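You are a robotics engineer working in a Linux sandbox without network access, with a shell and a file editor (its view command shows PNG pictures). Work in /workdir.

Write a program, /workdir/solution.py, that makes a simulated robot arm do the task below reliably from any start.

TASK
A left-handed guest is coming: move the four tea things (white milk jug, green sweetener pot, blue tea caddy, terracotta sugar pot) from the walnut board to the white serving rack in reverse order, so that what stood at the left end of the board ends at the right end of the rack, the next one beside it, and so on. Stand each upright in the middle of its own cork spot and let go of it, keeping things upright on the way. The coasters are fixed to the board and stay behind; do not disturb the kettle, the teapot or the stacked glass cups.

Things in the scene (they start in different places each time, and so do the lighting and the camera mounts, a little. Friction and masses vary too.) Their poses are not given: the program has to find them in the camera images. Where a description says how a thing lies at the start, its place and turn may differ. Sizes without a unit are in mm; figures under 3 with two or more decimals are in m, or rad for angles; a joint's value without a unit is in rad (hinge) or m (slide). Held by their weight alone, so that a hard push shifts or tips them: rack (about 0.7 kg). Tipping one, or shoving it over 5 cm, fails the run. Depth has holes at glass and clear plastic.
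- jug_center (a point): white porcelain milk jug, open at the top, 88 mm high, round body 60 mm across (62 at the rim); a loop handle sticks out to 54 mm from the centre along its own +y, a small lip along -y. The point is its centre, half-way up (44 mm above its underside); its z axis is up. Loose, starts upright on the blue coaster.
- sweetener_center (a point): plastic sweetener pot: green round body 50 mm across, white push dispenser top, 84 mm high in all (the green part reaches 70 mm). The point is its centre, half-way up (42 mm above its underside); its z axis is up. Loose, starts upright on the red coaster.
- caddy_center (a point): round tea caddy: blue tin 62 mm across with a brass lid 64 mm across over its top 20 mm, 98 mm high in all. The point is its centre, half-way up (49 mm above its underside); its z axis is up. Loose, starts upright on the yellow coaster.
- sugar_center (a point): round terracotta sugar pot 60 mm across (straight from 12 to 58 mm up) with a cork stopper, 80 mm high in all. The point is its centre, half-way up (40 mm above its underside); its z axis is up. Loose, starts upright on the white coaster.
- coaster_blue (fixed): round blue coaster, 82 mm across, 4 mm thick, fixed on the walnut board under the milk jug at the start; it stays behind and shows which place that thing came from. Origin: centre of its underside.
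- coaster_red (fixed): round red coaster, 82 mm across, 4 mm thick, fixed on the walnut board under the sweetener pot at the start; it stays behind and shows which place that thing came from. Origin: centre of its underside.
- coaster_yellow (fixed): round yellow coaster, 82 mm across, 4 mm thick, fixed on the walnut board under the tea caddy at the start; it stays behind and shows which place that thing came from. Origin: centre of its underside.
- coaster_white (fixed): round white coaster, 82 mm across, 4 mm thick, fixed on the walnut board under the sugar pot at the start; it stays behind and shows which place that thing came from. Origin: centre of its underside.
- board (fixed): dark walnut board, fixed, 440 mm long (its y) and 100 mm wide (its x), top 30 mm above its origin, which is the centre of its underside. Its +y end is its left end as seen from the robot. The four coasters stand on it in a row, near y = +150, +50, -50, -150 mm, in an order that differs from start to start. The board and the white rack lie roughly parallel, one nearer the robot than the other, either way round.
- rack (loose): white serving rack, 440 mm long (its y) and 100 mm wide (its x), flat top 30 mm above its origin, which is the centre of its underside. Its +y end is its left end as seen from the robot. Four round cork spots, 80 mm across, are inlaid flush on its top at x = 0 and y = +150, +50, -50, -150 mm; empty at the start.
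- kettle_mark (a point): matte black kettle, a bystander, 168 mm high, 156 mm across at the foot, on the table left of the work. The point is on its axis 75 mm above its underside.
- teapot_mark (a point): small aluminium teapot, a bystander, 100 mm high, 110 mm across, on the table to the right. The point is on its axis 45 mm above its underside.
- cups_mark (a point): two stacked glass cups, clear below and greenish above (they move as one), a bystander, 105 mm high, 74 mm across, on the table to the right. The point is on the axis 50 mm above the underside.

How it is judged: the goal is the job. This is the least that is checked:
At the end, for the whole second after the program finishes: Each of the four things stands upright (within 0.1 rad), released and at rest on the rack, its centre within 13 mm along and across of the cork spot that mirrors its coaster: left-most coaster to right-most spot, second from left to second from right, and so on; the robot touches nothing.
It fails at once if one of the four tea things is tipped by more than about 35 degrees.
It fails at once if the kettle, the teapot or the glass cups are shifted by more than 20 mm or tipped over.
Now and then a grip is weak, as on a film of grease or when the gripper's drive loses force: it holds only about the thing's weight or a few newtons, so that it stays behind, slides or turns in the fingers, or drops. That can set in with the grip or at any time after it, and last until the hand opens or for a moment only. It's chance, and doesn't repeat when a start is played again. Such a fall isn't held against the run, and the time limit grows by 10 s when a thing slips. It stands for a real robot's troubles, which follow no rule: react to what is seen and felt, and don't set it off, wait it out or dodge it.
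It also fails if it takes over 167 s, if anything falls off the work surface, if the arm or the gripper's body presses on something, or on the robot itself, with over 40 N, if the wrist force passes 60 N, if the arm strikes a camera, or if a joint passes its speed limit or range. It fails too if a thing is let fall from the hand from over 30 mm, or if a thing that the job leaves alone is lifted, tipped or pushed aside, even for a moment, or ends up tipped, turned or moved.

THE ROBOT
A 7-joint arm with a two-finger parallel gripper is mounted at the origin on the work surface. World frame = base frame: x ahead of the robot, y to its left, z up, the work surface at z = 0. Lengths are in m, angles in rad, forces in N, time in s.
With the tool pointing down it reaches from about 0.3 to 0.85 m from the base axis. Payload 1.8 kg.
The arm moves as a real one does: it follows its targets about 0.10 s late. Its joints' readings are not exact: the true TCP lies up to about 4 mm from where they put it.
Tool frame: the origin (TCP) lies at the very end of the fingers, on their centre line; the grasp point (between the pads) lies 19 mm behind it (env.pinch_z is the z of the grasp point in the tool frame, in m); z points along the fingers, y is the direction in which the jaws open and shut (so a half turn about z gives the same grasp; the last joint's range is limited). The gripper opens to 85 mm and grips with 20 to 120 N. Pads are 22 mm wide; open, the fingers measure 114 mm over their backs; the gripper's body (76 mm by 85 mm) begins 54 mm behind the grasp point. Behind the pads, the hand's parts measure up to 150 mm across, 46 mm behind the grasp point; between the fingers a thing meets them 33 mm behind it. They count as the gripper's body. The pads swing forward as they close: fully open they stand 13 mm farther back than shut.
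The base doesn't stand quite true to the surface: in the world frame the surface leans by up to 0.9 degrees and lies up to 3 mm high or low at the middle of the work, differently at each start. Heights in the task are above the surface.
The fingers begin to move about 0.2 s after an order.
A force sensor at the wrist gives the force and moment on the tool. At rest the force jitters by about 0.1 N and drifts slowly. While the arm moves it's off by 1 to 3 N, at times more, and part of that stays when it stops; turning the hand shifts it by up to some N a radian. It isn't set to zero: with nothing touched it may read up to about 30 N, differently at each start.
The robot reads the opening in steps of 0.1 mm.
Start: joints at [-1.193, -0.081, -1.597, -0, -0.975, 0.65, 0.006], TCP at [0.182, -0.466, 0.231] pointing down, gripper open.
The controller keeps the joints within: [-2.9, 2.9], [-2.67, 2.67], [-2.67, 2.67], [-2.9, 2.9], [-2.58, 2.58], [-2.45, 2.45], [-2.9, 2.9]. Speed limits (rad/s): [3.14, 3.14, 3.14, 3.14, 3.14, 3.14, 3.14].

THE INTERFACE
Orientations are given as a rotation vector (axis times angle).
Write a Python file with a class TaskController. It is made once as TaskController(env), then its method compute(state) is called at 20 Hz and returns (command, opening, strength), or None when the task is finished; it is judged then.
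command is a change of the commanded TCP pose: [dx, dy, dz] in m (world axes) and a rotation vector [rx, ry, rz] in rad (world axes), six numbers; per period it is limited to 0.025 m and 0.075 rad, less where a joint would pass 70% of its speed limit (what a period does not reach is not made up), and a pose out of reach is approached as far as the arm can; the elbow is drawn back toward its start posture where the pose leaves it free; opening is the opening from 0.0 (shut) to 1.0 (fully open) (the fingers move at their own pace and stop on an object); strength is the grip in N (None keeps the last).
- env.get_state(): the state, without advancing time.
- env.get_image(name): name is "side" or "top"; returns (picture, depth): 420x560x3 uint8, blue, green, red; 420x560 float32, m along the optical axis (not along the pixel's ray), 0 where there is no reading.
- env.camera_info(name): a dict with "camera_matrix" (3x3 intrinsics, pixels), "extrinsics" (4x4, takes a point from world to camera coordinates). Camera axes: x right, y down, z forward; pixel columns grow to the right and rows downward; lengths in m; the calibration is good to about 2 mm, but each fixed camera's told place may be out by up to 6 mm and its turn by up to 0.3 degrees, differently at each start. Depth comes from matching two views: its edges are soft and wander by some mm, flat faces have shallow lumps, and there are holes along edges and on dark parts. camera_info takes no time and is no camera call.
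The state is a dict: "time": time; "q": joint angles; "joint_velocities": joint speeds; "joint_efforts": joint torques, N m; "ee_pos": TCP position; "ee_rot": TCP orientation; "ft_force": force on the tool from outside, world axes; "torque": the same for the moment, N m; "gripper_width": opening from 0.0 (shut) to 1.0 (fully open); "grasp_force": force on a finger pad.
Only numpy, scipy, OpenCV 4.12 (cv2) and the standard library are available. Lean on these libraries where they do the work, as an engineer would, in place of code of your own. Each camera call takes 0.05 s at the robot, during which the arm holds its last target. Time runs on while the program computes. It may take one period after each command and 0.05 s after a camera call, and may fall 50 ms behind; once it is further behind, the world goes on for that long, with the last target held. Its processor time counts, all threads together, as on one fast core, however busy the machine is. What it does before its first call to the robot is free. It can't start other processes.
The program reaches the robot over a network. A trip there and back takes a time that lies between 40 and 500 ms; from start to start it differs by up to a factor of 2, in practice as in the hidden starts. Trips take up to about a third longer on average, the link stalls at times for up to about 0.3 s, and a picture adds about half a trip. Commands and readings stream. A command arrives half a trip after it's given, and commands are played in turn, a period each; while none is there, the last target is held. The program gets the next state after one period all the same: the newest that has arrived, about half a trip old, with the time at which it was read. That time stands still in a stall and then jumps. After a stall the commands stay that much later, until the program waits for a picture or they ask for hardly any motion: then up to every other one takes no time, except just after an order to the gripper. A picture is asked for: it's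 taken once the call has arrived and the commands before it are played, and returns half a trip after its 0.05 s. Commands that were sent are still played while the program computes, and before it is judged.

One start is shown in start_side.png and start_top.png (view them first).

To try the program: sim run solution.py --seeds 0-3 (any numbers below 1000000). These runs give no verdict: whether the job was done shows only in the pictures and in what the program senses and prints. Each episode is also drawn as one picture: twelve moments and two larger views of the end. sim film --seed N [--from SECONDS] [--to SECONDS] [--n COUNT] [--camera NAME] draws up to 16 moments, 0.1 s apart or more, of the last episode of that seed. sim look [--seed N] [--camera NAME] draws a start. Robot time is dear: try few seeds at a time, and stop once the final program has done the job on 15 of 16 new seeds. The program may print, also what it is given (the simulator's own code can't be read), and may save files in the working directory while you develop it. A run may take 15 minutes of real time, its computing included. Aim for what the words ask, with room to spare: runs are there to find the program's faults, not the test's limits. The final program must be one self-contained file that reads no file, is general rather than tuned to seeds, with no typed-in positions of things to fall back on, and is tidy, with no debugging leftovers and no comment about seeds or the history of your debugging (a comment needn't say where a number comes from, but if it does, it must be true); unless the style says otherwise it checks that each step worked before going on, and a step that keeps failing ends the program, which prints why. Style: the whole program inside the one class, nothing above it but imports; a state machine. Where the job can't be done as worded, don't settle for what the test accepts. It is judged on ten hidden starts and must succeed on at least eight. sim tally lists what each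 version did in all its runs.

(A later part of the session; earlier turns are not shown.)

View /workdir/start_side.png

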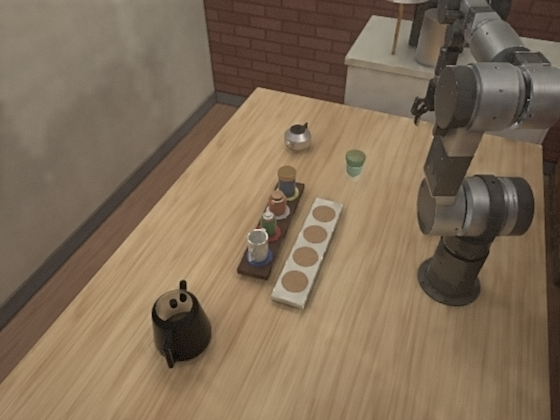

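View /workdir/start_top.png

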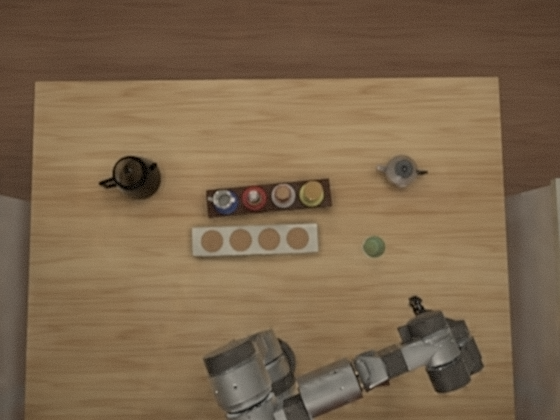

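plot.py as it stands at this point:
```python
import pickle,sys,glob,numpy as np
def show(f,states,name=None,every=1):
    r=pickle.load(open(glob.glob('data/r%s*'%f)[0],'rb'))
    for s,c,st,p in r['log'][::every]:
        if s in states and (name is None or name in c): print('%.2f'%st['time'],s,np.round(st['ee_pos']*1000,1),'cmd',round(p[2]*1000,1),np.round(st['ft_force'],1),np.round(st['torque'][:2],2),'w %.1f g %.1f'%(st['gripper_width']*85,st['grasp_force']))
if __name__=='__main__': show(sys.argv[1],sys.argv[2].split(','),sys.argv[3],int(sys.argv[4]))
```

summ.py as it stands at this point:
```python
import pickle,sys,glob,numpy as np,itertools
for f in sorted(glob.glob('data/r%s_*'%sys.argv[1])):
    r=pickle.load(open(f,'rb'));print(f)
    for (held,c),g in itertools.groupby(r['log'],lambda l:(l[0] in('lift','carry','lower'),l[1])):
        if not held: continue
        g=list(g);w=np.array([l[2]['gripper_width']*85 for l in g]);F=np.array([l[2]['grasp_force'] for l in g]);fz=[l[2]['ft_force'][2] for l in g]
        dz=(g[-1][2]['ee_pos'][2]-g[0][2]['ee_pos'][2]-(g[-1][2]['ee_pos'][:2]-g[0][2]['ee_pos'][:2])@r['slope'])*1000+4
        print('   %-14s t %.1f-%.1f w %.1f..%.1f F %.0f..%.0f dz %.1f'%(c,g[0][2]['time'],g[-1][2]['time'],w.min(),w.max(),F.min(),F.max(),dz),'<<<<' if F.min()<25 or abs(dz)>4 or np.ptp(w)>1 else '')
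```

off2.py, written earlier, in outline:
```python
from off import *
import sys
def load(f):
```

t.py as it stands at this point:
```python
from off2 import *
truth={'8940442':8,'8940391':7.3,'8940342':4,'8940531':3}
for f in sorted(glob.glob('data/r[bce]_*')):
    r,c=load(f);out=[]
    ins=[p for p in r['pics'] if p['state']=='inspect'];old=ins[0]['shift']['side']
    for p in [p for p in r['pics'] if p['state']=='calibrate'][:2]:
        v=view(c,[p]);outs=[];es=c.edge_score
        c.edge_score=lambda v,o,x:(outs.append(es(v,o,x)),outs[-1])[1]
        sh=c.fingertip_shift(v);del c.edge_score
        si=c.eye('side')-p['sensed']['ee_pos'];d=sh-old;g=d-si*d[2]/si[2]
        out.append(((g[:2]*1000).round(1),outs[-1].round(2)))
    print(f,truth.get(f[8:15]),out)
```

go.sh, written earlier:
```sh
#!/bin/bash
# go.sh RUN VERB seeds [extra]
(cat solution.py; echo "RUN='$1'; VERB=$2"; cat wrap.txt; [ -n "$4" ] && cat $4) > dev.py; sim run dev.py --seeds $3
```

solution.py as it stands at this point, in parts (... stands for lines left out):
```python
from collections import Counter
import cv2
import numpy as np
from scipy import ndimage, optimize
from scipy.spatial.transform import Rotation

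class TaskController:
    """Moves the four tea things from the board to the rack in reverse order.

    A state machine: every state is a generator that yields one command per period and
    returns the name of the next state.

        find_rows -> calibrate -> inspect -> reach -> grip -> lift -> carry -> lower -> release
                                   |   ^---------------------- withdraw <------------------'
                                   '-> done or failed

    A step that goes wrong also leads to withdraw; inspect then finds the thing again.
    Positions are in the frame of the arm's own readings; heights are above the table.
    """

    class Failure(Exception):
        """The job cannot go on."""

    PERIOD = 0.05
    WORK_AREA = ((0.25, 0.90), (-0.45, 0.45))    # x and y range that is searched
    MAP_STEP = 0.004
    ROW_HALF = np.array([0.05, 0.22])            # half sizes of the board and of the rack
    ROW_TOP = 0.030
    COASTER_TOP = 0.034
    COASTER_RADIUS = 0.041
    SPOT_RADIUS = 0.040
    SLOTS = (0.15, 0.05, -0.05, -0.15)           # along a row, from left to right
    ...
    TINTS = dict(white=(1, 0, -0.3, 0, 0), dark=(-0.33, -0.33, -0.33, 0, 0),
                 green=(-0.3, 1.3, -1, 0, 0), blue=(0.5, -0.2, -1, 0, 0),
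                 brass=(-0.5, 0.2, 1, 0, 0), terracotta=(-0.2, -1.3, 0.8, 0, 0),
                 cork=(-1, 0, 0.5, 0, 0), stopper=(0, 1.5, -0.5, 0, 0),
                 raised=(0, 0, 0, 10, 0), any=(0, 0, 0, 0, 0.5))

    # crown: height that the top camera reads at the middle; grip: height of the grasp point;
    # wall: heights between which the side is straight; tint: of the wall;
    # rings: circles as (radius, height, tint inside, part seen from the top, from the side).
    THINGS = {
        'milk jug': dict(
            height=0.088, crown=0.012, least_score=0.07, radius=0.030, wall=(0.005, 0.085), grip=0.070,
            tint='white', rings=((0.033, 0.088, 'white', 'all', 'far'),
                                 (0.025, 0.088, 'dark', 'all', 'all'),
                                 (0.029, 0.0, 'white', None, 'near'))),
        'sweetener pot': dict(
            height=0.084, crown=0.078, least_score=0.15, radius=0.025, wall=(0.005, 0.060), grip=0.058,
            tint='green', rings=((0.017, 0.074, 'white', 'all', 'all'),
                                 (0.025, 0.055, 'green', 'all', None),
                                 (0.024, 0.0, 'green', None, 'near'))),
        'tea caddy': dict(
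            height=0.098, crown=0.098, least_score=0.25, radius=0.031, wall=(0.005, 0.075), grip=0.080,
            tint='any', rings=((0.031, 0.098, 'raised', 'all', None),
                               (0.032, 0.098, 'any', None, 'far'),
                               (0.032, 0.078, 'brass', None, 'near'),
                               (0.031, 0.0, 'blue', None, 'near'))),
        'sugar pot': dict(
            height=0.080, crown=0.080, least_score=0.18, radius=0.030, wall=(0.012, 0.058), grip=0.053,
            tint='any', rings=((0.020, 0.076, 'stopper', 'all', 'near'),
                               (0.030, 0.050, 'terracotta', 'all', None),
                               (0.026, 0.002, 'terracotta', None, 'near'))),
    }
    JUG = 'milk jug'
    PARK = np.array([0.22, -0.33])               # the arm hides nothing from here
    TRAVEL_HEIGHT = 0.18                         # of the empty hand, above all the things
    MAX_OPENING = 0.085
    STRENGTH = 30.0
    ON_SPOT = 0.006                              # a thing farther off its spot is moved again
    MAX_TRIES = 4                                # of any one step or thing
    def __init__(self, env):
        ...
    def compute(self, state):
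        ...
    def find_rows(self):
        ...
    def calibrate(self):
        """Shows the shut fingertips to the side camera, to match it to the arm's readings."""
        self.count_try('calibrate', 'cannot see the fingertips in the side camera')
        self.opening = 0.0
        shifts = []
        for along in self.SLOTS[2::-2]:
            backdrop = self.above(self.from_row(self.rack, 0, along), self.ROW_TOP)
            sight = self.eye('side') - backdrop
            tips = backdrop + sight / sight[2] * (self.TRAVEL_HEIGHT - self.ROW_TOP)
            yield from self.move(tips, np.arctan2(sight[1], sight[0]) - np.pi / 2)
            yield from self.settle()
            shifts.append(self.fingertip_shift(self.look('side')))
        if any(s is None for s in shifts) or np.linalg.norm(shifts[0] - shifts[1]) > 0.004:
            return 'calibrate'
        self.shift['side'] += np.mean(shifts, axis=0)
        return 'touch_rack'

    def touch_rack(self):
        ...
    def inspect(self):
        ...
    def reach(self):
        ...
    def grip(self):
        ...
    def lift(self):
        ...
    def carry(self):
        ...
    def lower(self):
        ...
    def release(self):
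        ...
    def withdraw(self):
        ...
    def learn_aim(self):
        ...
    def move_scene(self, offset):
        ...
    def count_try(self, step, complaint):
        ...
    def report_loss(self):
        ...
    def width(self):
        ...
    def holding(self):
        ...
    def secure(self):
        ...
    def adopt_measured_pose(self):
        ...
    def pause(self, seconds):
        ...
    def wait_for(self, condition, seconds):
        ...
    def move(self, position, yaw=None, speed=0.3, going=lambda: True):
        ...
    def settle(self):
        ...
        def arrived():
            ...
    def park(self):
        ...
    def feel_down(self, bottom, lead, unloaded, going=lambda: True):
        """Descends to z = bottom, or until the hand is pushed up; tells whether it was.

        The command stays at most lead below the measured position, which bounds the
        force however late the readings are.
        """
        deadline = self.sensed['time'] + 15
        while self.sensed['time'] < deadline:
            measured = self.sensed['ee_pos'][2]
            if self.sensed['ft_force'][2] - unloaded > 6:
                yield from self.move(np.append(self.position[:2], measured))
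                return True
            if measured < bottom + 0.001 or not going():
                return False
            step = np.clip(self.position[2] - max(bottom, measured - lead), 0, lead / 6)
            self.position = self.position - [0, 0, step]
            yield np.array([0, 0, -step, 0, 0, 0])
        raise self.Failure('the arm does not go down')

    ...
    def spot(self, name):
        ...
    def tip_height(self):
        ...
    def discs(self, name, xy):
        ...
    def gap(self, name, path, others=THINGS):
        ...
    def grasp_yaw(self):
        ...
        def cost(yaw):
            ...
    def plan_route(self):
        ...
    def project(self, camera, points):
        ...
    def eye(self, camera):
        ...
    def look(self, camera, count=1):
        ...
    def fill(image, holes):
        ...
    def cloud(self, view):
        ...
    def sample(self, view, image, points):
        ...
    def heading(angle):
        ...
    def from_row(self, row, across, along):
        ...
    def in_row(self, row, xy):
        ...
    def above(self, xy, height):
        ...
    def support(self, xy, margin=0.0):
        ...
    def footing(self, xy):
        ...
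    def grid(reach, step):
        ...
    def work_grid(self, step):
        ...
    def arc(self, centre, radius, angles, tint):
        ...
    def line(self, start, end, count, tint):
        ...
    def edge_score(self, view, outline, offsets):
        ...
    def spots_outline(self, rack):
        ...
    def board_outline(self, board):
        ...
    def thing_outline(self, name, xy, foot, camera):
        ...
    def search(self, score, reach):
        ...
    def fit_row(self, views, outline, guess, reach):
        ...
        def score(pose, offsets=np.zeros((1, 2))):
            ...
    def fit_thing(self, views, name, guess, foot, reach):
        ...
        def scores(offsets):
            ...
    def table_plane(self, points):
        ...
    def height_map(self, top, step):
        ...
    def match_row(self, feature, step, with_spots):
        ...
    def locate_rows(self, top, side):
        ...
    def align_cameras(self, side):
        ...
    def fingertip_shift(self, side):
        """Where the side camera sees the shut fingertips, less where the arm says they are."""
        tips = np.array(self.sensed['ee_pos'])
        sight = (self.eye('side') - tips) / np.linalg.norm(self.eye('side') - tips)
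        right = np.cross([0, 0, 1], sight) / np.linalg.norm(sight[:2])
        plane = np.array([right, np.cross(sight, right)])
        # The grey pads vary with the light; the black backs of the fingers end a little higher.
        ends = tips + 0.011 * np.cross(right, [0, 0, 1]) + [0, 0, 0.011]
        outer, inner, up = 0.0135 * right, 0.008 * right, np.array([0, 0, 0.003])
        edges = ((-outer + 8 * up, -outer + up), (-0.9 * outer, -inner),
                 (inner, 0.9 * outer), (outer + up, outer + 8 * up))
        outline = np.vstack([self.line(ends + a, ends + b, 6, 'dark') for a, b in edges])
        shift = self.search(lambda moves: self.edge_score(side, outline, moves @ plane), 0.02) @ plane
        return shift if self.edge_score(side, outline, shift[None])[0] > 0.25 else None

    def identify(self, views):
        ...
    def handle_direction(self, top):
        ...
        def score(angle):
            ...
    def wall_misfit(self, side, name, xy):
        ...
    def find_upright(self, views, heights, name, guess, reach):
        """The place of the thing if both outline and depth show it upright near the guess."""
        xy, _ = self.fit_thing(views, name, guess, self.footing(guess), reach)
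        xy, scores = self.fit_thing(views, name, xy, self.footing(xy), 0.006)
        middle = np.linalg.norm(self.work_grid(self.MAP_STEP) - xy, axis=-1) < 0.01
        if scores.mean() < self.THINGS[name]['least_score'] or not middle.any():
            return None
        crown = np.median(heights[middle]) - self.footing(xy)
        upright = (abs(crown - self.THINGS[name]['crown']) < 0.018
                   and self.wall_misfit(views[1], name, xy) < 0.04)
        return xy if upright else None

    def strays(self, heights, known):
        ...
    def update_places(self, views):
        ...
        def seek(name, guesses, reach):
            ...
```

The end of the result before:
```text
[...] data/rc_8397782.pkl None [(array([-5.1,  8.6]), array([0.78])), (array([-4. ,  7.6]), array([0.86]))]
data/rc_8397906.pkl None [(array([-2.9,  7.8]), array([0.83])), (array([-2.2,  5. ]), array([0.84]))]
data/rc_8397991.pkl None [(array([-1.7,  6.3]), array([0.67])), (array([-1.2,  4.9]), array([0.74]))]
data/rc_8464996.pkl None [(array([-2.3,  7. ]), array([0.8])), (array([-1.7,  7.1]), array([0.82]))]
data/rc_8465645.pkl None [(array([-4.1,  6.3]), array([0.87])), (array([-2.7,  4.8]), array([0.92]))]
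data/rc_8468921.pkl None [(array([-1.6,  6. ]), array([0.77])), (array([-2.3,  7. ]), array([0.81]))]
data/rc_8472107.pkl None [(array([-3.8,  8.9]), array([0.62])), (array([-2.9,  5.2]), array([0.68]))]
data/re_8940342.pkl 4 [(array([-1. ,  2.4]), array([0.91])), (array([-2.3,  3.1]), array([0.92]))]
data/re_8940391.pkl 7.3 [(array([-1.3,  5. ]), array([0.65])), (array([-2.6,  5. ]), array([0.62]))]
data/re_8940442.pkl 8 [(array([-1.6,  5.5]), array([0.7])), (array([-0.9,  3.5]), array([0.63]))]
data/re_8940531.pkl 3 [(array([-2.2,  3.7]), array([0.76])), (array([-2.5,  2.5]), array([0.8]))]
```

```bash
cd /workdir; python3 - <<'E'
s=open('solution.py').read()
def rep(a,b):
    global s
    assert a in s,a
    s=s.replace(a,b)
rep("[0, 0, 0.011]","[0, 0, 0.0125]")
rep("self.SLOTS[2::-2]","self.SLOTS[3::-2]")
rep("tips = np.array(self.sensed['ee_pos'])","tips = np.array(self.env.get_state()['ee_pos'])")
rep("if measured < bottom + 0.001 or not going():","if (measured < bottom + 0.0025 and self.position[2] < bottom + 0.0005) or not going():")
i=s.index("        find_rows -> calibrate");j=s.index("    A step that goes wrong")
s=s[:i]+"""        find_rows -> calibrate -> touch_rack -> inspect -> done
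        inspect -> reach -> grip -> lift -> carry -> lower -> release -> withdraw -> inspect

"""+s[j:]
rep("A step that goes wrong also leads to withdraw; inspect then finds the thing again.\n","A move that goes wrong cuts the cycle short, and inspect finds the thing again. A step\n    that keeps failing leads to the state failed, with the reason printed.\n")
rep("""    # wall: heights between which the side is straight; tint: of the wall;""","""    # least_score: of an outline match that counts as seeing it;
    # wall: heights between which the side is straight; tint: of the wall;""")
import re
s=re.sub(r"(least_score=[0-9.]+, radius=[0-9.]+,) (wall=.*grip=[0-9.]+,)\n\s+(tint='\w+',) rings=\(",r"\1\n            \2 \3\n            rings=(",s)
s=re.sub(r"\n {25,}\((0\.0\d\d, 0\.\d+, ')",r"\n                   (\1",s)
open('solution.py','w').write(s)
E
awk 'length>100{print FILENAME": "FNR}' solution.py; cat solution.py | sed -n 1,440p
```

```text
solution.py: 689
from collections import Counter

import cv2
import numpy as np
from scipy import ndimage, optimize
from scipy.spatial.transform import Rotation


class TaskController:
    """Moves the four tea things from the board to the rack in reverse order.

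    A state machine: every state is a generator that yields one command per period and
    returns the name of the next state.

        find_rows -> calibrate -> touch_rack -> inspect -> done
        inspect -> reach -> grip -> lift -> carry -> lower -> release -> withdraw -> inspect

    A move that goes wrong cuts the cycle short, and inspect finds the thing again. A step
    that keeps failing leads to the state failed, with the reason printed.
    Positions are in the frame of the arm's own readings; heights are above the table.
    """

    class Failure(Exception):
        """The job cannot go on."""

    PERIOD = 0.05
    WORK_AREA = ((0.25, 0.90), (-0.45, 0.45))    # x and y range that is searched
    MAP_STEP = 0.004
    ROW_HALF = np.array([0.05, 0.22])            # half sizes of the board and of the rack
    ROW_TOP = 0.030
    COASTER_TOP = 0.034
    COASTER_RADIUS = 0.041
    SPOT_RADIUS = 0.040
    SLOTS = (0.15, 0.05, -0.05, -0.15)           # along a row, from left to right

    # A tint says how a region differs from its surroundings. It weighs the steps in log blue,
    # log green, log red and nearness to the camera, and the size of any step in colour.
    TINTS = dict(white=(1, 0, -0.3, 0, 0), dark=(-0.33, -0.33, -0.33, 0, 0),
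                 green=(-0.3, 1.3, -1, 0, 0), blue=(0.5, -0.2, -1, 0, 0),
                 brass=(-0.5, 0.2, 1, 0, 0), terracotta=(-0.2, -1.3, 0.8, 0, 0),
                 cork=(-1, 0, 0.5, 0, 0), stopper=(0, 1.5, -0.5, 0, 0),
                 raised=(0, 0, 0, 10, 0), any=(0, 0, 0, 0, 0.5))

    # crown: height that the top camera reads at the middle; grip: height of the grasp point;
    # least_score: of an outline match that counts as seeing it;
    # wall: heights between which the side is straight; tint: of the wall;
    # rings: circles as (radius, height, tint inside, part seen from the top, from the side).
    THINGS = {
        'milk jug': dict(
            height=0.088, crown=0.012, least_score=0.07, radius=0.030,
            wall=(0.005, 0.085), grip=0.070, tint='white',
            rings=((0.033, 0.088, 'white', 'all', 'far'),
                   (0.025, 0.088, 'dark', 'all', 'all'),
                   (0.029, 0.0, 'white', None, 'near'))),
        'sweetener pot': dict(
            height=0.084, crown=0.078, least_score=0.15, radius=0.025,
            wall=(0.005, 0.060), grip=0.058, tint='green',
            rings=((0.017, 0.074, 'white', 'all', 'all'),
                   (0.025, 0.055, 'green', 'all', None),
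                   (0.024, 0.0, 'green', None, 'near'))),
        'tea caddy': dict(
            height=0.098, crown=0.098, least_score=0.25, radius=0.031,
            wall=(0.005, 0.075), grip=0.080, tint='any',
            rings=((0.031, 0.098, 'raised', 'all', None),
                   (0.032, 0.098, 'any', None, 'far'),
                   (0.032, 0.078, 'brass', None, 'near'),
                   (0.031, 0.0, 'blue', None, 'near'))),
        'sugar pot': dict(
            height=0.080, crown=0.080, least_score=0.18, radius=0.030,
            wall=(0.012, 0.058), grip=0.053, tint='any',
            rings=((0.020, 0.076, 'stopper', 'all', 'near'),
                   (0.030, 0.050, 'terracotta', 'all', None),
                   (0.026, 0.002, 'terracotta', None, 'near'))),
    }

    JUG = 'milk jug'

    PARK = np.array([0.22, -0.33])               # the arm hides nothing from here
    TRAVEL_HEIGHT = 0.18                         # of the empty hand, above all the things
    MAX_OPENING = 0.085
    STRENGTH = 30.0
    ON_SPOT = 0.006                              # a thing farther off its spot is moved again
    MAX_TRIES = 4                                # of any one step or thing

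    def __init__(self, env):
        self.env = env
        self.cameras = {name: env.camera_info(name) for name in ('top', 'side')}
        self.shift = {name: np.zeros(3) for name in self.cameras}
        self.slope = np.zeros(2)                 # of the table
        self.level = 0.0                         # z of the table, mid work area
        self.board = self.rack = None            # poses (x, y, angle)
        self.order = []                          # names, from the board's left end to its right
        self.places = {}                         # where each thing stands, or is expected
        self.handle = None                       # direction of the jug's handle
        self.clutter = None                      # cells of the work grid that bystanders take
        self.tries = Counter()
        self.current = None                      # the thing being moved
        self.route = []                          # its waypoints
        self.carry_height = None
        self.delivered = False                   # it has just been put on its spot
        self.sensed = None                       # the latest robot state
        self.position = self.rotation = None     # the commanded pose
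        self.yaw = 0.0                           # direction in which the jaws shut
        self.opening = 1.0
        self.state = 'find_rows'
        self.steps = self.find_rows()

    def compute(self, state):
        self.sensed = state
        if self.position is None:
            self.adopt_measured_pose()
        while self.state not in ('done', 'failed'):
            try:
                return next(self.steps), self.opening, self.STRENGTH
            except StopIteration as finished:
                self.state = finished.value
                if self.state != 'done':
                    self.steps = getattr(self, self.state)()
            except self.Failure as failure:
                print(f'Stopped in {self.state}: {failure}')
                self.state = 'failed'
        return None

    # ------------------------------------------------------------------ states

    def find_rows(self):
        """Finds the rack and the board, and tells which thing stands where."""
        self.count_try('find_rows', 'cannot find the board, the rack and the four things')
        yield from self.pause(0.1)
        views = self.look('top', 2), self.look('side', 2)
        if self.locate_rows(*views) and self.align_cameras(views[1]) and self.identify(views):
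            print('On the board, from the left:', ', '.join(self.order))
            return 'calibrate'
        return 'find_rows'

    def calibrate(self):
        """Shows the shut fingertips to the side camera, to match it to the arm's readings."""
        self.count_try('calibrate', 'cannot see the fingertips in the side camera')
        self.opening = 0.0
        shifts = []
        for along in self.SLOTS[3::-2]:
            backdrop = self.above(self.from_row(self.rack, 0, along), self.ROW_TOP)
            sight = self.eye('side') - backdrop
            tips = backdrop + sight / sight[2] * (self.TRAVEL_HEIGHT - self.ROW_TOP)
            yield from self.move(tips, np.arctan2(sight[1], sight[0]) - np.pi / 2)
            yield from self.settle()
            shifts.append(self.fingertip_shift(self.look('side')))
        if any(s is None for s in shifts) or np.linalg.norm(shifts[0] - shifts[1]) > 0.004:
            return 'calibrate'
        self.shift['side'] += np.mean(shifts, axis=0)
        return 'touch_rack'

    def touch_rack(self):
        """Feels the height of the rack, which the slanting side view needs to place things."""
        self.count_try('touch_rack', 'cannot feel the top of the rack')
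        top = self.above(self.rack[:2], self.ROW_TOP)
        yield from self.move(self.above(top[:2], self.TRAVEL_HEIGHT), self.rack[2])
        yield from self.move(top + [0, 0, 0.014], speed=0.2)
        yield from self.settle()
        touched = yield from self.feel_down(top[2] - 0.012, 0.003, self.sensed['ft_force'][2])
        if touched:
            self.level += self.position[2] - top[2]
        yield from self.park()
        if not self.align_cameras(self.look('side')):
            raise self.Failure('lost sight of the rack')
        return 'inspect' if touched else 'touch_rack'

    def inspect(self):
        """Finds all four things, and picks the next one that is not on its spot."""
        yield from self.pause(self.PERIOD)
        views = self.look('top', 2), self.look('side', 2)
        self.rack, _ = self.fit_row(views, self.spots_outline, self.rack, 0.01)
        missing = self.update_places(views)
        if missing:
            self.count_try('inspect', f'the {missing[0]} does not stand upright anywhere in sight')
            return 'inspect'
        self.tries['inspect'] = 0
        if self.delivered:
            self.learn_aim()
        errors = {name: np.linalg.norm(self.places[name] - self.spot(name)) for name in self.order}
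        waiting = [name for name in self.order if errors[name] > self.ON_SPOT]
        if not waiting:
            print('Done; off their spots by:',
                  ', '.join(f'{name} {error * 1000:.1f} mm' for name, error in errors.items()))
            return 'done'
        free = [name for name in waiting if self.gap(name, self.spot(name)[None]) > 0]
        if not free:
            raise self.Failure(f'the spot of the {waiting[0]} is blocked')
        self.current = free[0]
        self.count_try(self.current, f'cannot get the {self.current} onto its spot')
        return 'reach'

    def reach(self):
        """Brings the open fingers down around the thing."""
        shape, xy = self.THINGS[self.current], self.places[self.current]
        foot = self.footing(xy)
        self.opening = 1.0
        yield from self.move(self.above(xy, self.TRAVEL_HEIGHT), self.grasp_yaw())
        yield from self.move(self.above(xy, foot + shape['height']))
        yield from self.settle()
        bottom = self.above(xy, foot + self.tip_height())[2]
        if (yield from self.feel_down(bottom, 0.010, self.sensed['ft_force'][2])):
            print(f'Met something while reaching for the {self.current}')
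            return 'withdraw'
        return 'grip'

    def grip(self):
        """Shuts the fingers and checks the width and the force of the grip."""
        self.opening = 0.0
        yield from self.wait_for(self.secure, 1.5)
        yield from self.pause(0.2)
        if not self.secure():
            print(f'No good grip on the {self.current}')
            return 'release'
        return 'lift'

    def lift(self):
        """Raises the thing to its carrying height."""
        self.route, self.carry_height = self.plan_route()
        yield from self.move(self.above(self.position[:2], self.carry_height), speed=0.08)
        yield from self.settle()
        return 'carry'

    def carry(self):
        """Takes the thing along the next leg of its route, if the grip is still sound."""
        here = self.position[:2]
        if not self.secure():
            yield from self.settle()
            yield from self.pause(0.3)
            if not self.holding():
                return self.report_loss()
            on_a_row = self.support(here, -0.02) > 0
            if not self.secure() and on_a_row:
                print(f'The grip on the {self.current} is weak; setting it down')
                return 'lower'
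        if self.current == self.JUG:
            self.handle += self.rack[2] - self.yaw
        target = self.above(self.route.pop(0), self.carry_height)
        crossing = self.support((here + target[:2]) / 2) == 0
        yield from self.move(target, self.rack[2], 0.22 if crossing else 0.12, self.holding)
        if not self.holding():
            return self.report_loss()
        return 'carry' if self.route else 'lower'

    def lower(self):
        """Lowers the thing until it is felt to stand, however far it has slid in the fingers."""
        yield from self.settle()
        xy = self.places[self.current] = self.position[:2].copy()
        standing = self.above(xy, self.footing(xy) + self.tip_height())[2]
        unloaded = self.sensed['ft_force'][2]
        if (yield from self.feel_down(standing + 0.005, 0.006, unloaded, self.holding)):
            yield from self.pause(0.3)
        yield from self.feel_down(standing - 0.007, 0.003, unloaded, self.holding)
        if not self.holding():
            return self.report_loss()
        self.delivered = self.secure() and not self.route
        return 'release'

    def release(self):
        self.opening = 1.0
        if not (yield from self.wait_for(lambda: self.sensed['gripper_width'] > 0.97, 3.0)):
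            raise self.Failure('the gripper does not open')
        return 'withdraw'

    def withdraw(self):
        """Takes the empty hand away."""
        yield from self.park()
        return 'inspect'

    def learn_aim(self):
        """The jaws centre a thing, so a small miss in their direction is a camera offset."""
        self.delivered = False
        jaws = self.heading(self.rack[2])
        miss = (self.places[self.current] - self.spot(self.current)) @ jaws
        if abs(miss) < 0.01:
            correction = 0.7 * miss * jaws
            for shift in self.shift.values():
                shift[:2] += correction
            self.move_scene(-correction)

    def move_scene(self, offset):
        for xy in (self.rack[:2], self.board[:2], *self.places.values()):
            xy += offset

    def count_try(self, step, complaint):
        self.tries[step] += 1
        if self.tries[step] > self.MAX_TRIES:
            raise self.Failure(complaint)

    def report_loss(self):
        print(f'The {self.current} slipped out of the hand')
        return 'withdraw'

    # ------------------------------------------------------------------ motion

    def width(self):
        return self.sensed['gripper_width'] * self.MAX_OPENING

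    def holding(self):
        return self.width() > 0.01

    def secure(self):
        """Whether the fingers press firmly on the full width of the thing."""
        return (self.sensed['grasp_force'] > self.STRENGTH / 2
                and abs(self.width() - 2 * self.THINGS[self.current]['radius']) < 0.006)

    def adopt_measured_pose(self):
        self.position = np.array(self.sensed['ee_pos'])
        self.rotation = Rotation.from_rotvec(self.sensed['ee_rot'])

    def pause(self, seconds):
        for _ in range(round(seconds / self.PERIOD)):
            yield np.zeros(6)

    def wait_for(self, condition, seconds):
        """Holds still until the condition is met; tells whether it was, in time."""
        deadline = self.sensed['time'] + seconds
        while not condition() and self.sensed['time'] < deadline:
            yield np.zeros(6)
        return condition()

    def move(self, position, yaw=None, speed=0.3, going=lambda: True):
        """Smooth straight move with the tool square to the table, while going() holds."""
        self.yaw = self.yaw if yaw is None else yaw
        down = np.append(self.slope, -1)
        jaws = -np.append(self.heading(self.yaw), self.heading(self.yaw) @ self.slope)
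        rotation, _ = Rotation.align_vectors([down, jaws], [[0, 0, 1], [0, 1, 0]])
        change = np.append(position - self.position, (rotation * self.rotation.inv()).as_rotvec())
        distance, angle = np.linalg.norm(change.reshape(2, 3), axis=1)
        cruise = max(distance / speed, angle / 0.8, 0.3)
        shares = np.convolve(np.ones(int(cruise / self.PERIOD) + 1), np.hanning(12)[1:-1])
        for share in shares / shares.sum():
            if not going():
                return
            self.position = self.position + share * change[:3]
            self.rotation = Rotation.from_rotvec(share * change[3:]) * self.rotation
            yield share * change

    def settle(self):
        """Waits for the arm to reach the commanded position, making up any shortfall."""
        def arrived():
            return (np.linalg.norm(self.sensed['ee_pos'] - self.position) < 0.0015
                    and np.abs(self.sensed['joint_velocities']).max() < 0.03)

        for _ in range(self.MAX_TRIES):
            if (yield from self.wait_for(arrived, 1.3)):
                return
            goal = self.position
            self.adopt_measured_pose()
            yield from self.move(goal)
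        raise self.Failure('the arm does not reach its target')

    def park(self):
        """Goes straight up, then out of the cameras' way."""
        if self.position[2] < self.TRAVEL_HEIGHT:
            yield from self.move(self.above(self.position[:2], self.TRAVEL_HEIGHT), speed=0.15)
        yield from self.move(self.above(self.PARK, self.TRAVEL_HEIGHT + 0.02), 0.0)
        self.opening = 1.0

    def feel_down(self, bottom, lead, unloaded, going=lambda: True):
        """Descends to z = bottom, or until the hand is pushed up; tells whether it was.

        The command stays at most lead below the measured position, which bounds the
        force however late the readings are.
        """
        deadline = self.sensed['time'] + 15
        while self.sensed['time'] < deadline:
            measured = self.sensed['ee_pos'][2]
            if self.sensed['ft_force'][2] - unloaded > 6:
                yield from self.move(np.append(self.position[:2], measured))
                return True
            if (measured < bottom + 0.0025 and self.position[2] < bottom + 0.0005) or not going():
                return False
            step = np.clip(self.position[2] - max(bottom, measured - lead), 0, lead / 6)
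            self.position = self.position - [0, 0, step]
            yield np.array([0, 0, -step, 0, 0, 0])
        raise self.Failure('the arm does not go down')

    # ------------------------------------------------------------------ planning

    def spot(self, name):
        return self.from_row(self.rack, 0, -self.SLOTS[self.order.index(name)])

    def tip_height(self):
        """Height of the TCP over the underside of the thing in the hand."""
        return self.THINGS[self.current]['grip'] + self.env.pinch_z

    def discs(self, name, xy):
        """A thing's plan as (centre, radius) pairs: its body, and the jug's handle and lip."""
        discs = [(xy, self.THINGS[name]['radius'] + 0.001)]
        if name == self.JUG:
            discs += [(xy + out * self.heading(self.handle), 0.008) for out in (0.046, -0.032)]
        return discs

    def gap(self, name, path, others=THINGS):
        """Least gap to the other things that a thing has along a path of xy points."""
        gaps = [np.linalg.norm(centres - other_centre, axis=-1).min() - radius - other_radius
                for centres, radius in self.discs(name, path)
                for other in others if other != name
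                for other_centre, other_radius in self.discs(other, self.places[other])]
        return min(gaps, default=np.inf)

    def grasp_yaw(self):
        """Jaws across the row, turned only to miss the jug's handle or a neighbour."""
        xy = self.places[self.current]
        knuckles = self.footing(xy) + self.THINGS[self.current]['grip'] + 0.035

        def cost(yaw):
            room = 0.015
            for other in set(self.order) - {self.current}:
                tall = self.footing(self.places[other]) + self.THINGS[other]['height'] > knuckles
                hand = (0.075, 0.02) if tall else (0.057, 0.012)
                for centre, radius in self.discs(other, self.places[other]):
                    outside = np.maximum(np.abs(self.in_row(np.append(xy, yaw), centre)) - hand, 0)
                    room = min(room, np.linalg.norm(outside) - radius)
            on_handle = self.current == self.JUG and abs(np.cos(yaw - self.handle)) > 0.55
            return on_handle - room + 0.002 * abs(yaw - self.board[2])

        return min(self.board[2] + np.radians(np.arange(-90, 91, 10)), key=cost)

    def plan_route(self):
        """Waypoints to the spot, and the TCP's height on the way.

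        The thing goes along the rows and crosses between them once, so it is over a flat
        top nearly all the way. It hangs just high enough to clear the rack even if it slides
        to the fingertips. Only if both such routes are blocked does it pass over the others.
        """
        start, goal = self.places[self.current], self.spot(self.current)
        low = self.COASTER_TOP + self.THINGS[self.current]['height'] + 0.01
        needed = min(self.gap(self.current, np.array([start, goal])), 0.025) - 0.003
        for corner in (self.from_row(self.rack, 0, self.in_row(self.rack, start)[1]),
                       self.from_row(self.board, 0, self.in_row(self.board, goal)[1])):
            path = np.vstack([np.linspace(start, corner, 60), np.linspace(corner, goal, 60)])
            if self.gap(self.current, path) > needed:
                return ([corner, goal] if np.linalg.norm(corner - goal) > 0.01 else [goal]), low
        return [goal], low + max(shape['height'] for shape in self.THINGS.values())

    # ------------------------------------------------------------------ cameras

    def project(self, camera, points):
```

```bash
cd /workdir; python3 - <<'E'
s=open('solution.py').read()
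def rep(a,b):
    global s
    assert a in s,a
    s=s.replace(a,b)
rep("['crown']) < 0.018","['crown']) < 0.022"); rep("crown=0.078","crown=0.075")
rep("""        shift = self.search(lambda moves: self.edge_score(side, outline, moves @ plane), 0.02) @ plane
        return shift if self.edge_score(side, outline, shift[None])[0] > 0.25 else None""","""
        def score(offsets):
            return self.edge_score(side, outline, offsets @ plane)

        best = self.search(score, 0.02)
        return best @ plane if score(best[None])[0] > 0.25 else None""")
open('solution.py','w').write(s)
E
cat > extra.txt <<'E'
    inj=0; done=None
    def compute(s, st):
        r=_Base.compute(s,st)
        s.log.append((s.state,s.current,st,s.position.copy()))
        if s.state!=s.last and s.state in('reach',): print('%.1f %s %s'%(st['time'],s.state,s.current), np.round(s.in_row(s.rack,s.places[s.current])*1000), s.footing(s.places[s.current]), round(np.degrees(s.yaw-s.board[2])))
        s.last=s.state
        if r is None: s.dump(); return r
        s.done=s.done or set()
        if s.state=='carry':
            k=s.order.index(s.current); p=s.position[:2]; n=s.tries[s.current]
            if (k,n) not in s.done:
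                if ((k,n)==(0,1) and abs(s.in_row(s.rack,p)[0])<.003 and s.in_row(s.rack,p)[1]<-.04) or ((k,n)==(3,1) and np.linalg.norm(p-s.places[s.current])>.08) or ((k,n)==(3,2) and s.support(p)==0):
                    s.done.add((k,n)); s.inj=6; print('inject',k,n); s.o=st['gripper_width']+.05
        if s.inj: s.inj-=1; return r[0],s.o,r[2]
        return r
E
rm data/r[abe]_*; ./go.sh f 0 10-12 extra.txt
```

```text
seed 10: ran (138.32 s, 1.43 s of it while the program computed)
  peaks (forces smoothed over 0.04 s; joint_speed as a share of its limit): {'wrist_N': 15.81, 'joint_speed': 0.25}
  printed:
    On the board, from the left: sugar pot, sweetener pot, milk jug, tea caddy
    16.2 reach sugar pot [209. 125.] 0.034 0
    inject 0 1
    The sugar pot slipped out of the hand
    31.3 reach sugar pot [ -3. -62.] 0.03 0
    49.4 reach sweetener pot [192.  24.] 0.034 0
    69.3 reach milk jug [178. -75.] 0.034 0
    88.3 reach tea caddy [ 165. -176.] 0.034 0
    inject 3 1
    The tea caddy slipped out of the hand
    100.9 reach tea caddy [161. -74.] 0.034 0
    inject 3 2
    The tea caddy slipped out of the hand
    115.7 reach tea caddy [106. 128.] 0.0 0
    Done; off their spots by: sugar pot 1.7 mm, sweetener pot 1.1 mm, milk jug 1.1 mm, tea caddy 2.9 mm
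    log f_9139658 t=135.6
seed 11: ran (146.76 s, 1.41 s of it while the program computed)
  peaks (forces smoothed over 0.04 s; joint_speed as a share of its limit): {'wrist_N': 17.05, 'joint_speed': 0.27}
  printed:
    On the board, from the left: sugar pot, milk jug, tea caddy, sweetener pot
    16.3 reach sugar pot [192. 109.] 0.034 0
    inject 0 1
    The sugar pot slipped out of the hand
    30.7 reach sugar pot [ -8. -63.] 0.03 0
    48.1 reach milk jug [182.  13.] 0.034 0
    The milk jug slipped out of the hand
    59.3 reach milk jug [177.  12.] 0.034 0
    77.8 reach tea caddy [184. -87.] 0.034 0
    96.5 reach sweetener pot [ 179. -187.] 0.034 0
    inject 3 1
    The sweetener pot slipped out of the hand
    109.6 reach sweetener pot [176. -86.] 0.034 0
    inject 3 2
    The sweetener pot slipped out of the hand
    124.8 reach sweetener pot [ 88. 145.] 0.0 0
    Done; off their spots by: sugar pot 2.5 mm, milk jug 1.9 mm, tea caddy 0.9 mm, sweetener pot 0.8 mm
    log f_9139516 t=144.0
seed 12: ran (120.05 s, 2.18 s of it while the program computed)
  peaks (forces smoothed over 0.04 s; joint_speed as a share of its limit): {'wrist_N': 14.04, 'joint_speed': 0.31}
  printed:
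    On the board, from the left: milk jug, sweetener pot, tea caddy, sugar pot
    17.1 reach milk jug [-194.   53.] 0.034 0
    inject 0 1
    The milk jug slipped out of the hand
    30.8 reach milk jug [ -2. -81.] 0.03 0
    48.3 reach sweetener pot [-199.  -44.] 0.034 0
    66.2 reach tea caddy [-192. -146.] 0.034 0
    86.3 reach sugar pot [-190. -239.] 0.034 0
    inject 3 1
    The sugar pot slipped out of the hand
    98.0 reach sugar pot [-206. -146.] 0.034 0
    inject 3 2
    The sugar pot slipped out of the hand
    Stopped in inspect: the sugar pot does not stand upright anywhere in sight
    log f_9139514 t=117.4
seed 10 drawn, picture: /workdir/pics/film_32_10.png
seed 11 drawn, picture: /workdir/pics/film_32_11.png
seed 12 drawn, picture: /workdir/pics/film_32_12.png
3 run
```

```bash
cd /workdir; python3 plot.py f_9139516 grip,lift jug 1 | awk 'NR>6' | head -42; python3 summ.py f;  cat > t.py <<'E'
from off2 import *
r,c=load('data/rf_9139516.pkl');P=[p for p in r['pics'] if p['state']=='inspect'];rows=[]
for i in range(8,20,4):
    g=P[i:i+4];views=view(c,g[:2]),view(c,g[2:]);n=c.JUG;xy,sc=c.fit_thing(views,n,c.places[n],c.footing(c.places[n]),.016);print(xy,sc,np.degrees(c.handle-c.board[2]))
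    rows+=[crop(c,v,c.above(xy,.08),c.thing_outline(n,xy,c.footing(xy),v['camera']),7,20) for v in views]
cv2.imwrite('pics/a.png',np.hstack(rows))
E
python3 t.py
```

View /workdir/pics/a.png

View /workdir/pics/film_32_12.png

```text
54.16 grip [695.7 -21.1  85.3] cmd 85.2 [-5.9  3.7 -4. ] [ 0.05 -0.02] w 85.0 g 0.0
54.21 grip [695.8 -21.1  85.3] cmd 85.2 [-5.8  3.7 -3.8] [ 0.05 -0.03] w 85.0 g 0.0
54.26 grip [695.9 -21.1  85.4] cmd 85.2 [-5.9  3.8 -4. ] [ 0.06 -0.02] w 82.6 g 0.0
54.30 grip [696.  -21.1  85.4] cmd 85.2 [-5.7  3.9 -3.9] [ 0.05 -0.03] w 77.3 g 0.0
54.36 grip [695.9 -21.1  85.3] cmd 85.2 [-5.7  4.  -3.9] [ 0.06 -0.01] w 69.5 g 0.0
54.40 grip [696.5 -21.1  85.4] cmd 85.2 [-4.7  4.1 -3.5] [ 0.04 -0.19] w 63.6 g 0.3
54.45 grip [696.9 -21.3  86.4] cmd 85.2 [-5.   3.5 -4.9] [ 0.02 -0.11] w 61.2 g 33.1
54.51 grip [696.6 -21.2  85.9] cmd 85.2 [-6.4  3.6  2.3] [-0.05  0.13] w 61.2 g 33.4
54.56 grip [696.5 -21.3  85.9] cmd 85.2 [-6.1  3.5 -1.8] [ 0.02 -0.05] w 61.2 g 33.4
54.61 grip [696.5 -21.3  85.8] cmd 85.2 [-5.7  2.9 -0.8] [-0.07 -0.05] w 61.2 g 33.5
54.65 lift [696.5 -21.3  85.8] cmd 85.3 [-5.8  3.3 -4.5] [ 0.04 -0.02] w 61.3 g 26.6
54.70 lift [696.5 -21.2  85.4] cmd 85.6 [-5.2  3.2 -2.7] [ 0.01 -0.12] w 61.9 g 11.0
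54.76 lift [696.4 -21.1  85.1] cmd 86.2 [-5.4  3.2 -2.9] [ 0.04 -0.13] w 62.0 g 9.4
54.79 lift [696.4 -21.1  85.1] cmd 87.5 [-5.2  3.5 -3. ] [ 0.04 -0.12] w 62.0 g 9.3
54.86 lift [696.4 -21.1  85. ] cmd 89.4 [-5.3  3.6 -2.8] [ 0.06 -0.12] w 62.0 g 9.2
54.90 lift [696.4 -21.1  85. ] cmd 92.1 [-5.2  3.6 -3. ] [ 0.04 -0.13] w 62.0 g 9.2
54.95 lift [696.2 -21.1  85. ] cmd 95.3 [-5.   3.5 -3.1] [ 0.06 -0.16] w 62.0 g 9.2
54.99 lift [695.8 -21.1  84.9] cmd 98.9 [-5.2  3.6 -3.3] [ 0.05 -0.13] w 62.0 g 9.2
55.06 lift [695.2 -21.1  84.8] cmd 102.7 [-4.9  3.7 -3.3] [ 0.05 -0.15] w 62.0 g 9.2
55.11 lift [694.5 -21.1  84.7] cmd 106.6 [-4.7  3.4 -3.2] [ 0.04 -0.19] w 62.0 g 9.3
55.16 lift [692.8 -21.   84.7] cmd 110.5 [-5.1  4.  -4.8] [ 0.06 -0.17] w 62.0 g 9.3
55.20 lift [690.8 -21.   85.5] cmd 114.4 [-6.   4.4 -5.7] [ 0.06 -0.03] w 62.0 g 9.3
55.25 lift [690.  -21.   88.8] cmd 118.3 [-6.4  4.  -5.9] [0.06 0.05] w 62.0 g 7.6
55.31 lift [691.6 -21.   95.4] cmd 121.9 [-6.4  4.4 -4.4] [0.06 0.05] w 60.9 g 2.2
55.36 lift [693.9 -21.1 102. ] cmd 125.1 [-6.5  4.1 -4.8] [ 0.07 -0.  ] w 59.7 g 7.0
55.41 lift [695.2 -21.1 107.8] cmd 127.8 [-5.7  3.2 -4.1] [0.08 0.01] w 59.7 g 6.5
55.46 lift [695.5 -21.2 112.6] cmd 129.7 [-6.5  4.  -4.3] [0.06 0.02] w 59.6 g 8.7
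55.51 lift [695.5 -21.2 116.5] cmd 130.9 [-6.3  3.5 -4.6] [ 0.06 -0.01] w 59.5 g 9.1
55.56 lift [696.  -21.1 120.3] cmd 131.6 [-5.3  3.2 -3.8] [ 0.04 -0.23] w 55.0 g 0.6
55.60 lift [695.9 -21.1 123.5] cmd 131.9 [-5.7  3.9 -3.4] [ 0.06 -0.01] w 48.8 g 0.0
55.65 lift [695.8 -21.2 126.7] cmd 131.9 [-5.3  3.8 -3.4] [0.06 0.01] w 41.1 g 0.0
55.71 lift [695.9 -21.2 129.5] cmd 131.9 [-5.3  3.6 -3.7] [ 0.07 -0.01] w 31.9 g 0.0
55.75 lift [696.  -21.2 130.8] cmd 131.9 [-5.5  3.7 -3.5] [ 0.06 -0.02] w 25.3 g 0.0
65.11 grip [690.7 -21.5  87.7] cmd 85.2 [-6.2  3.9 -3.8] [ 0.05 -0.01] w 85.0 g 0.0
65.15 grip [690.7 -21.5  86.3] cmd 85.2 [-5.9  3.9 -3.7] [ 0.04 -0.01] w 85.0 g 0.0
65.20 grip [690.4 -21.5  84.9] cmd 85.2 [-6.   3.8 -4.1] [ 0.06 -0.03] w 85.0 g 0.0
65.25 grip [689.9 -21.5  84.3] cmd 85.2 [-6.1  3.6 -4.2] [0.06 0.02] w 85.0 g 0.0
65.30 grip [690.3 -21.5  84.6] cmd 85.2 [-5.7  3.8 -3.9] [ 0.06 -0.01] w 85.0 g 0.0
65.36 grip [690.8 -21.5  85.1] cmd 85.2 [-5.6  3.5 -3.2] [ 0.05 -0.02] w 85.0 g 0.0
65.40 grip [690.8 -21.5  84.9] cmd 85.2 [-5.3  3.6 -3.3] [ 0.06 -0.03] w 85.0 g 0.0
65.45 grip [690.3 -21.5  84.5] cmd 85.2 [-5.6  3.2 -3.9] [0.05 0.02] w 85.0 g 0.0
65.50 grip [690.4 -21.5  84.5] cmd 85.2 [-5.9  3.2 -4. ] [ 0.06 -0.  ] w 79.5 g 0.0
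data/rf_9139514.pkl
   milk jug       t 23.3-27.9 w 12.2..65.2 F 0..33 dz 50.6 <<<<
   milk jug       t 37.2-44.5 w 61.1..61.1 F 33..34 dz 4.0 <<<<
   sweetener pot  t 54.6-62.0 w 48.5..48.5 F 32..33 dz 1.0 
   tea caddy      t 72.3-82.1 w 62.9..62.9 F 34..35 dz 1.0 
   sugar pot      t 92.1-95.2 w 18.3..62.6 F 0..34 dz 60.0 <<<<
   sugar pot      t 104.3-109.0 w 13.4..62.6 F 0..34 dz 59.9 <<<<
data/rf_9139516.pkl
   sugar pot      t 23.2-28.2 w 17.1..62.6 F 0..34 dz 59.6 <<<<
   sugar pot      t 36.7-44.7 w 58.4..58.4 F 33..35 dz 4.1 <<<<
   milk jug       t 54.6-56.0 w 0.0..62.0 F 0..27 dz 50.0 <<<<
   milk jug       t 65.9-74.2 w 59.1..59.3 F 32..35 dz 0.5 
   tea caddy      t 84.0-92.7 w 62.9..62.9 F 34..35 dz -2.0 
   sweetener pot  t 103.3-106.3 w 12.3..52.9 F 0..32 dz 58.9 <<<<
   sweetener pot  t 116.1-121.6 w 0.0..52.7 F 0..32 dz 60.0 <<<<
   sweetener pot  t 131.9-139.7 w 48.7..48.7 F 31..33 dz 33.0 <<<<
data/rf_9139658.pkl
   sugar pot      t 23.5-28.9 w 13.2..62.5 F 0..34 dz 59.6 <<<<
   sugar pot      t 37.6-46.0 w 58.3..58.3 F 34..35 dz 4.6 <<<<
   sweetener pot  t 56.5-65.7 w 48.4..48.4 F 32..34 dz -1.8 
   milk jug       t 75.9-84.8 w 60.2..60.2 F 33..34 dz -2.7 
   tea caddy      t 94.8-97.8 w 12.9..67.1 F 0..34 dz 50.6 <<<<
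   tea caddy      t 107.5-112.8 w 0.0..67.1 F 0..34 dz 51.9 <<<<
   tea caddy      t 122.4-131.8 w 62.9..62.9 F 34..35 dz 32.6 <<<<
[ 0.69613078 -0.021302  ] [0.31072785 0.21626594] 73.47231280697352
[ 0.69068292 -0.02165539] [0.34878968 0.26058044] 73.47231280697352
[ 0.50960922 -0.07321854] [0.34419581 0.27787898] 74.83500159649823
```

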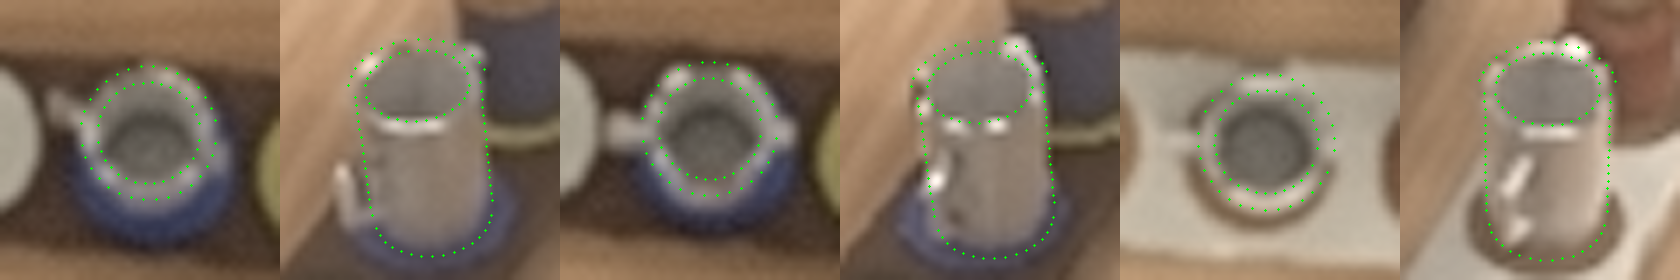

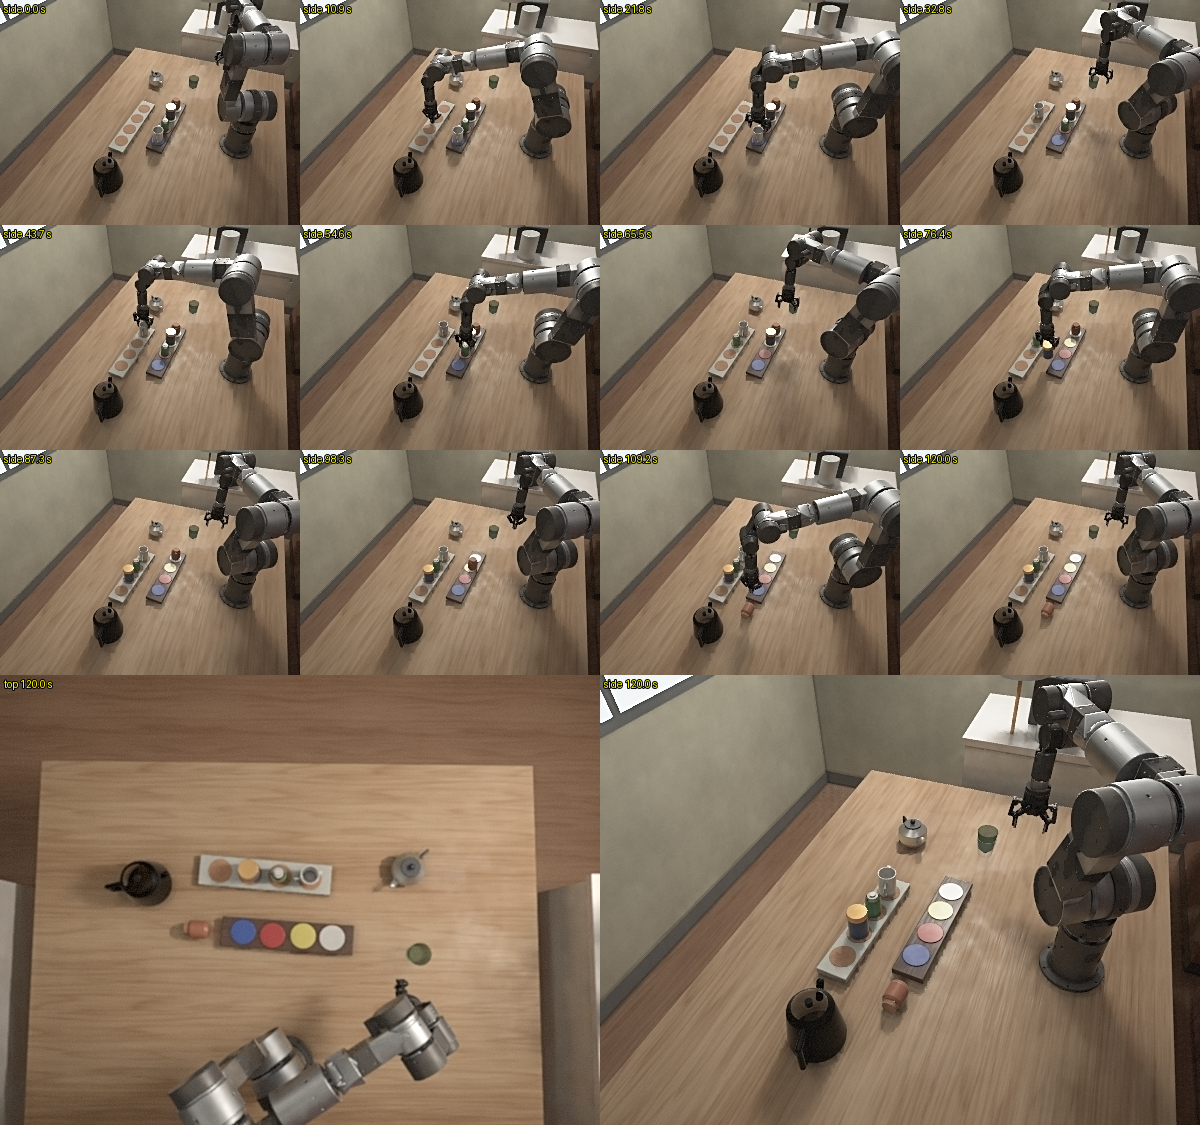

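```bash
cd /workdir; sed -n '440,$p' solution.py | grep -n "print\|^$^"; python3 -m pyflakes solution.py 2>/dev/null; sim run solution.py --seeds 100-107
```

```text
seed 100: ran (99.61 s, 0.82 s of it while the program computed)
  peaks (forces smoothed over 0.04 s; joint_speed as a share of its limit): {'wrist_N': 20.28, 'joint_speed': 0.28}
  printed:
    On the board, from the left: tea caddy, milk jug, sweetener pot, sugar pot
    Done; off their spots by: tea caddy 3.9 mm, milk jug 0.9 mm, sweetener pot 0.9 mm, sugar pot 1.3 mm
seed 101: ran (103.22 s, 0.97 s of it while the program computed)
  peaks (forces smoothed over 0.04 s; joint_speed as a share of its limit): {'wrist_N': 12.23, 'joint_speed': 0.28}
  printed:
    On the board, from the left: sugar pot, sweetener pot, tea caddy, milk jug
    Done; off their spots by: sugar pot 4.2 mm, sweetener pot 2.7 mm, tea caddy 2.9 mm, milk jug 0.8 mm
seed 102: ran (97.62 s, 0.88 s of it while the program computed)
  peaks (forces smoothed over 0.04 s; joint_speed as a share of its limit): {'wrist_N': 30.47, 'joint_speed': 0.29}
  printed:
    On the board, from the left: milk jug, sweetener pot, sugar pot, tea caddy
    Done; off their spots by: milk jug 1.4 mm, sweetener pot 1.0 mm, sugar pot 1.3 mm, tea caddy 1.9 mm
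seed 103: ran (105.18 s, 0.91 s of it while the program computed)
  peaks (forces smoothed over 0.04 s; joint_speed as a share of its limit): {'wrist_N': 14.51, 'joint_speed': 0.26}
  printed:
    On the board, from the left: milk jug, sugar pot, sweetener pot, tea caddy
    Done; off their spots by: milk jug 1.0 mm, sugar pot 1.6 mm, sweetener pot 0.8 mm, tea caddy 1.7 mm
seed 104: ran (116.12 s, 0.74 s of it while the program computed)
  peaks (forces smoothed over 0.04 s; joint_speed as a share of its limit): {'wrist_N': 18.39, 'joint_speed': 0.29}
  printed:
    On the board, from the left: sweetener pot, milk jug, tea caddy, sugar pot
    Done; off their spots by: sweetener pot 1.8 mm, milk jug 0.3 mm, tea caddy 2.3 mm, sugar pot 1.1 mm
seed 105: ran (112.69 s, 0.97 s of it while the program computed)
  peaks (forces smoothed over 0.04 s; joint_speed as a share of its limit): {'wrist_N': 22.85, 'joint_speed': 0.28}
  printed:
    On the board, from the left: sugar pot, milk jug, tea caddy, sweetener pot
    The grip on the sugar pot is weak; setting it down
    Done; off their spots by: sugar pot 2.4 mm, milk jug 1.7 mm, tea caddy 1.0 mm, sweetener pot 1.4 mm
seed 106: ran (109.57 s, 0.94 s of it while the program computed)
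  peaks (forces smoothed over 0.04 s; joint_speed as a share of its limit): {'wrist_N': 13.77, 'joint_speed': 0.25}
  printed:
    On the board, from the left: sweetener pot, milk jug, sugar pot, tea caddy
    The milk jug slipped out of the hand
    Done; off their spots by: sweetener pot 1.3 mm, milk jug 0.6 mm, sugar pot 2.0 mm, tea caddy 3.1 mm
seed 107: ran (116.75 s, 0.94 s of it while the program computed)
  peaks (forces smoothed over 0.04 s; joint_speed as a share of its limit): {'wrist_N': 22.31, 'joint_speed': 0.31}
  printed:
    On the board, from the left: tea caddy, sugar pot, sweetener pot, milk jug
    The grip on the sweetener pot is weak; setting it down
    Done; off their spots by: tea caddy 5.7 mm, sugar pot 0.6 mm, sweetener pot 0.5 mm, milk jug 3.6 mm
seed 100 drawn, picture: /workdir/pics/film_40_100.png
seed 101 drawn, picture: /workdir/pics/film_40_101.png
seed 102 drawn, picture: /workdir/pics/film_40_102.png
seed 103 drawn, picture: /workdir/pics/film_40_103.png
seed 104 drawn, picture: /workdir/pics/film_40_104.png
seed 105 drawn, picture: /workdir/pics/film_40_105.png
seed 106 drawn, picture: /workdir/pics/film_40_106.png
seed 107 drawn, picture: /workdir/pics/film_40_107.png
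8 run
```

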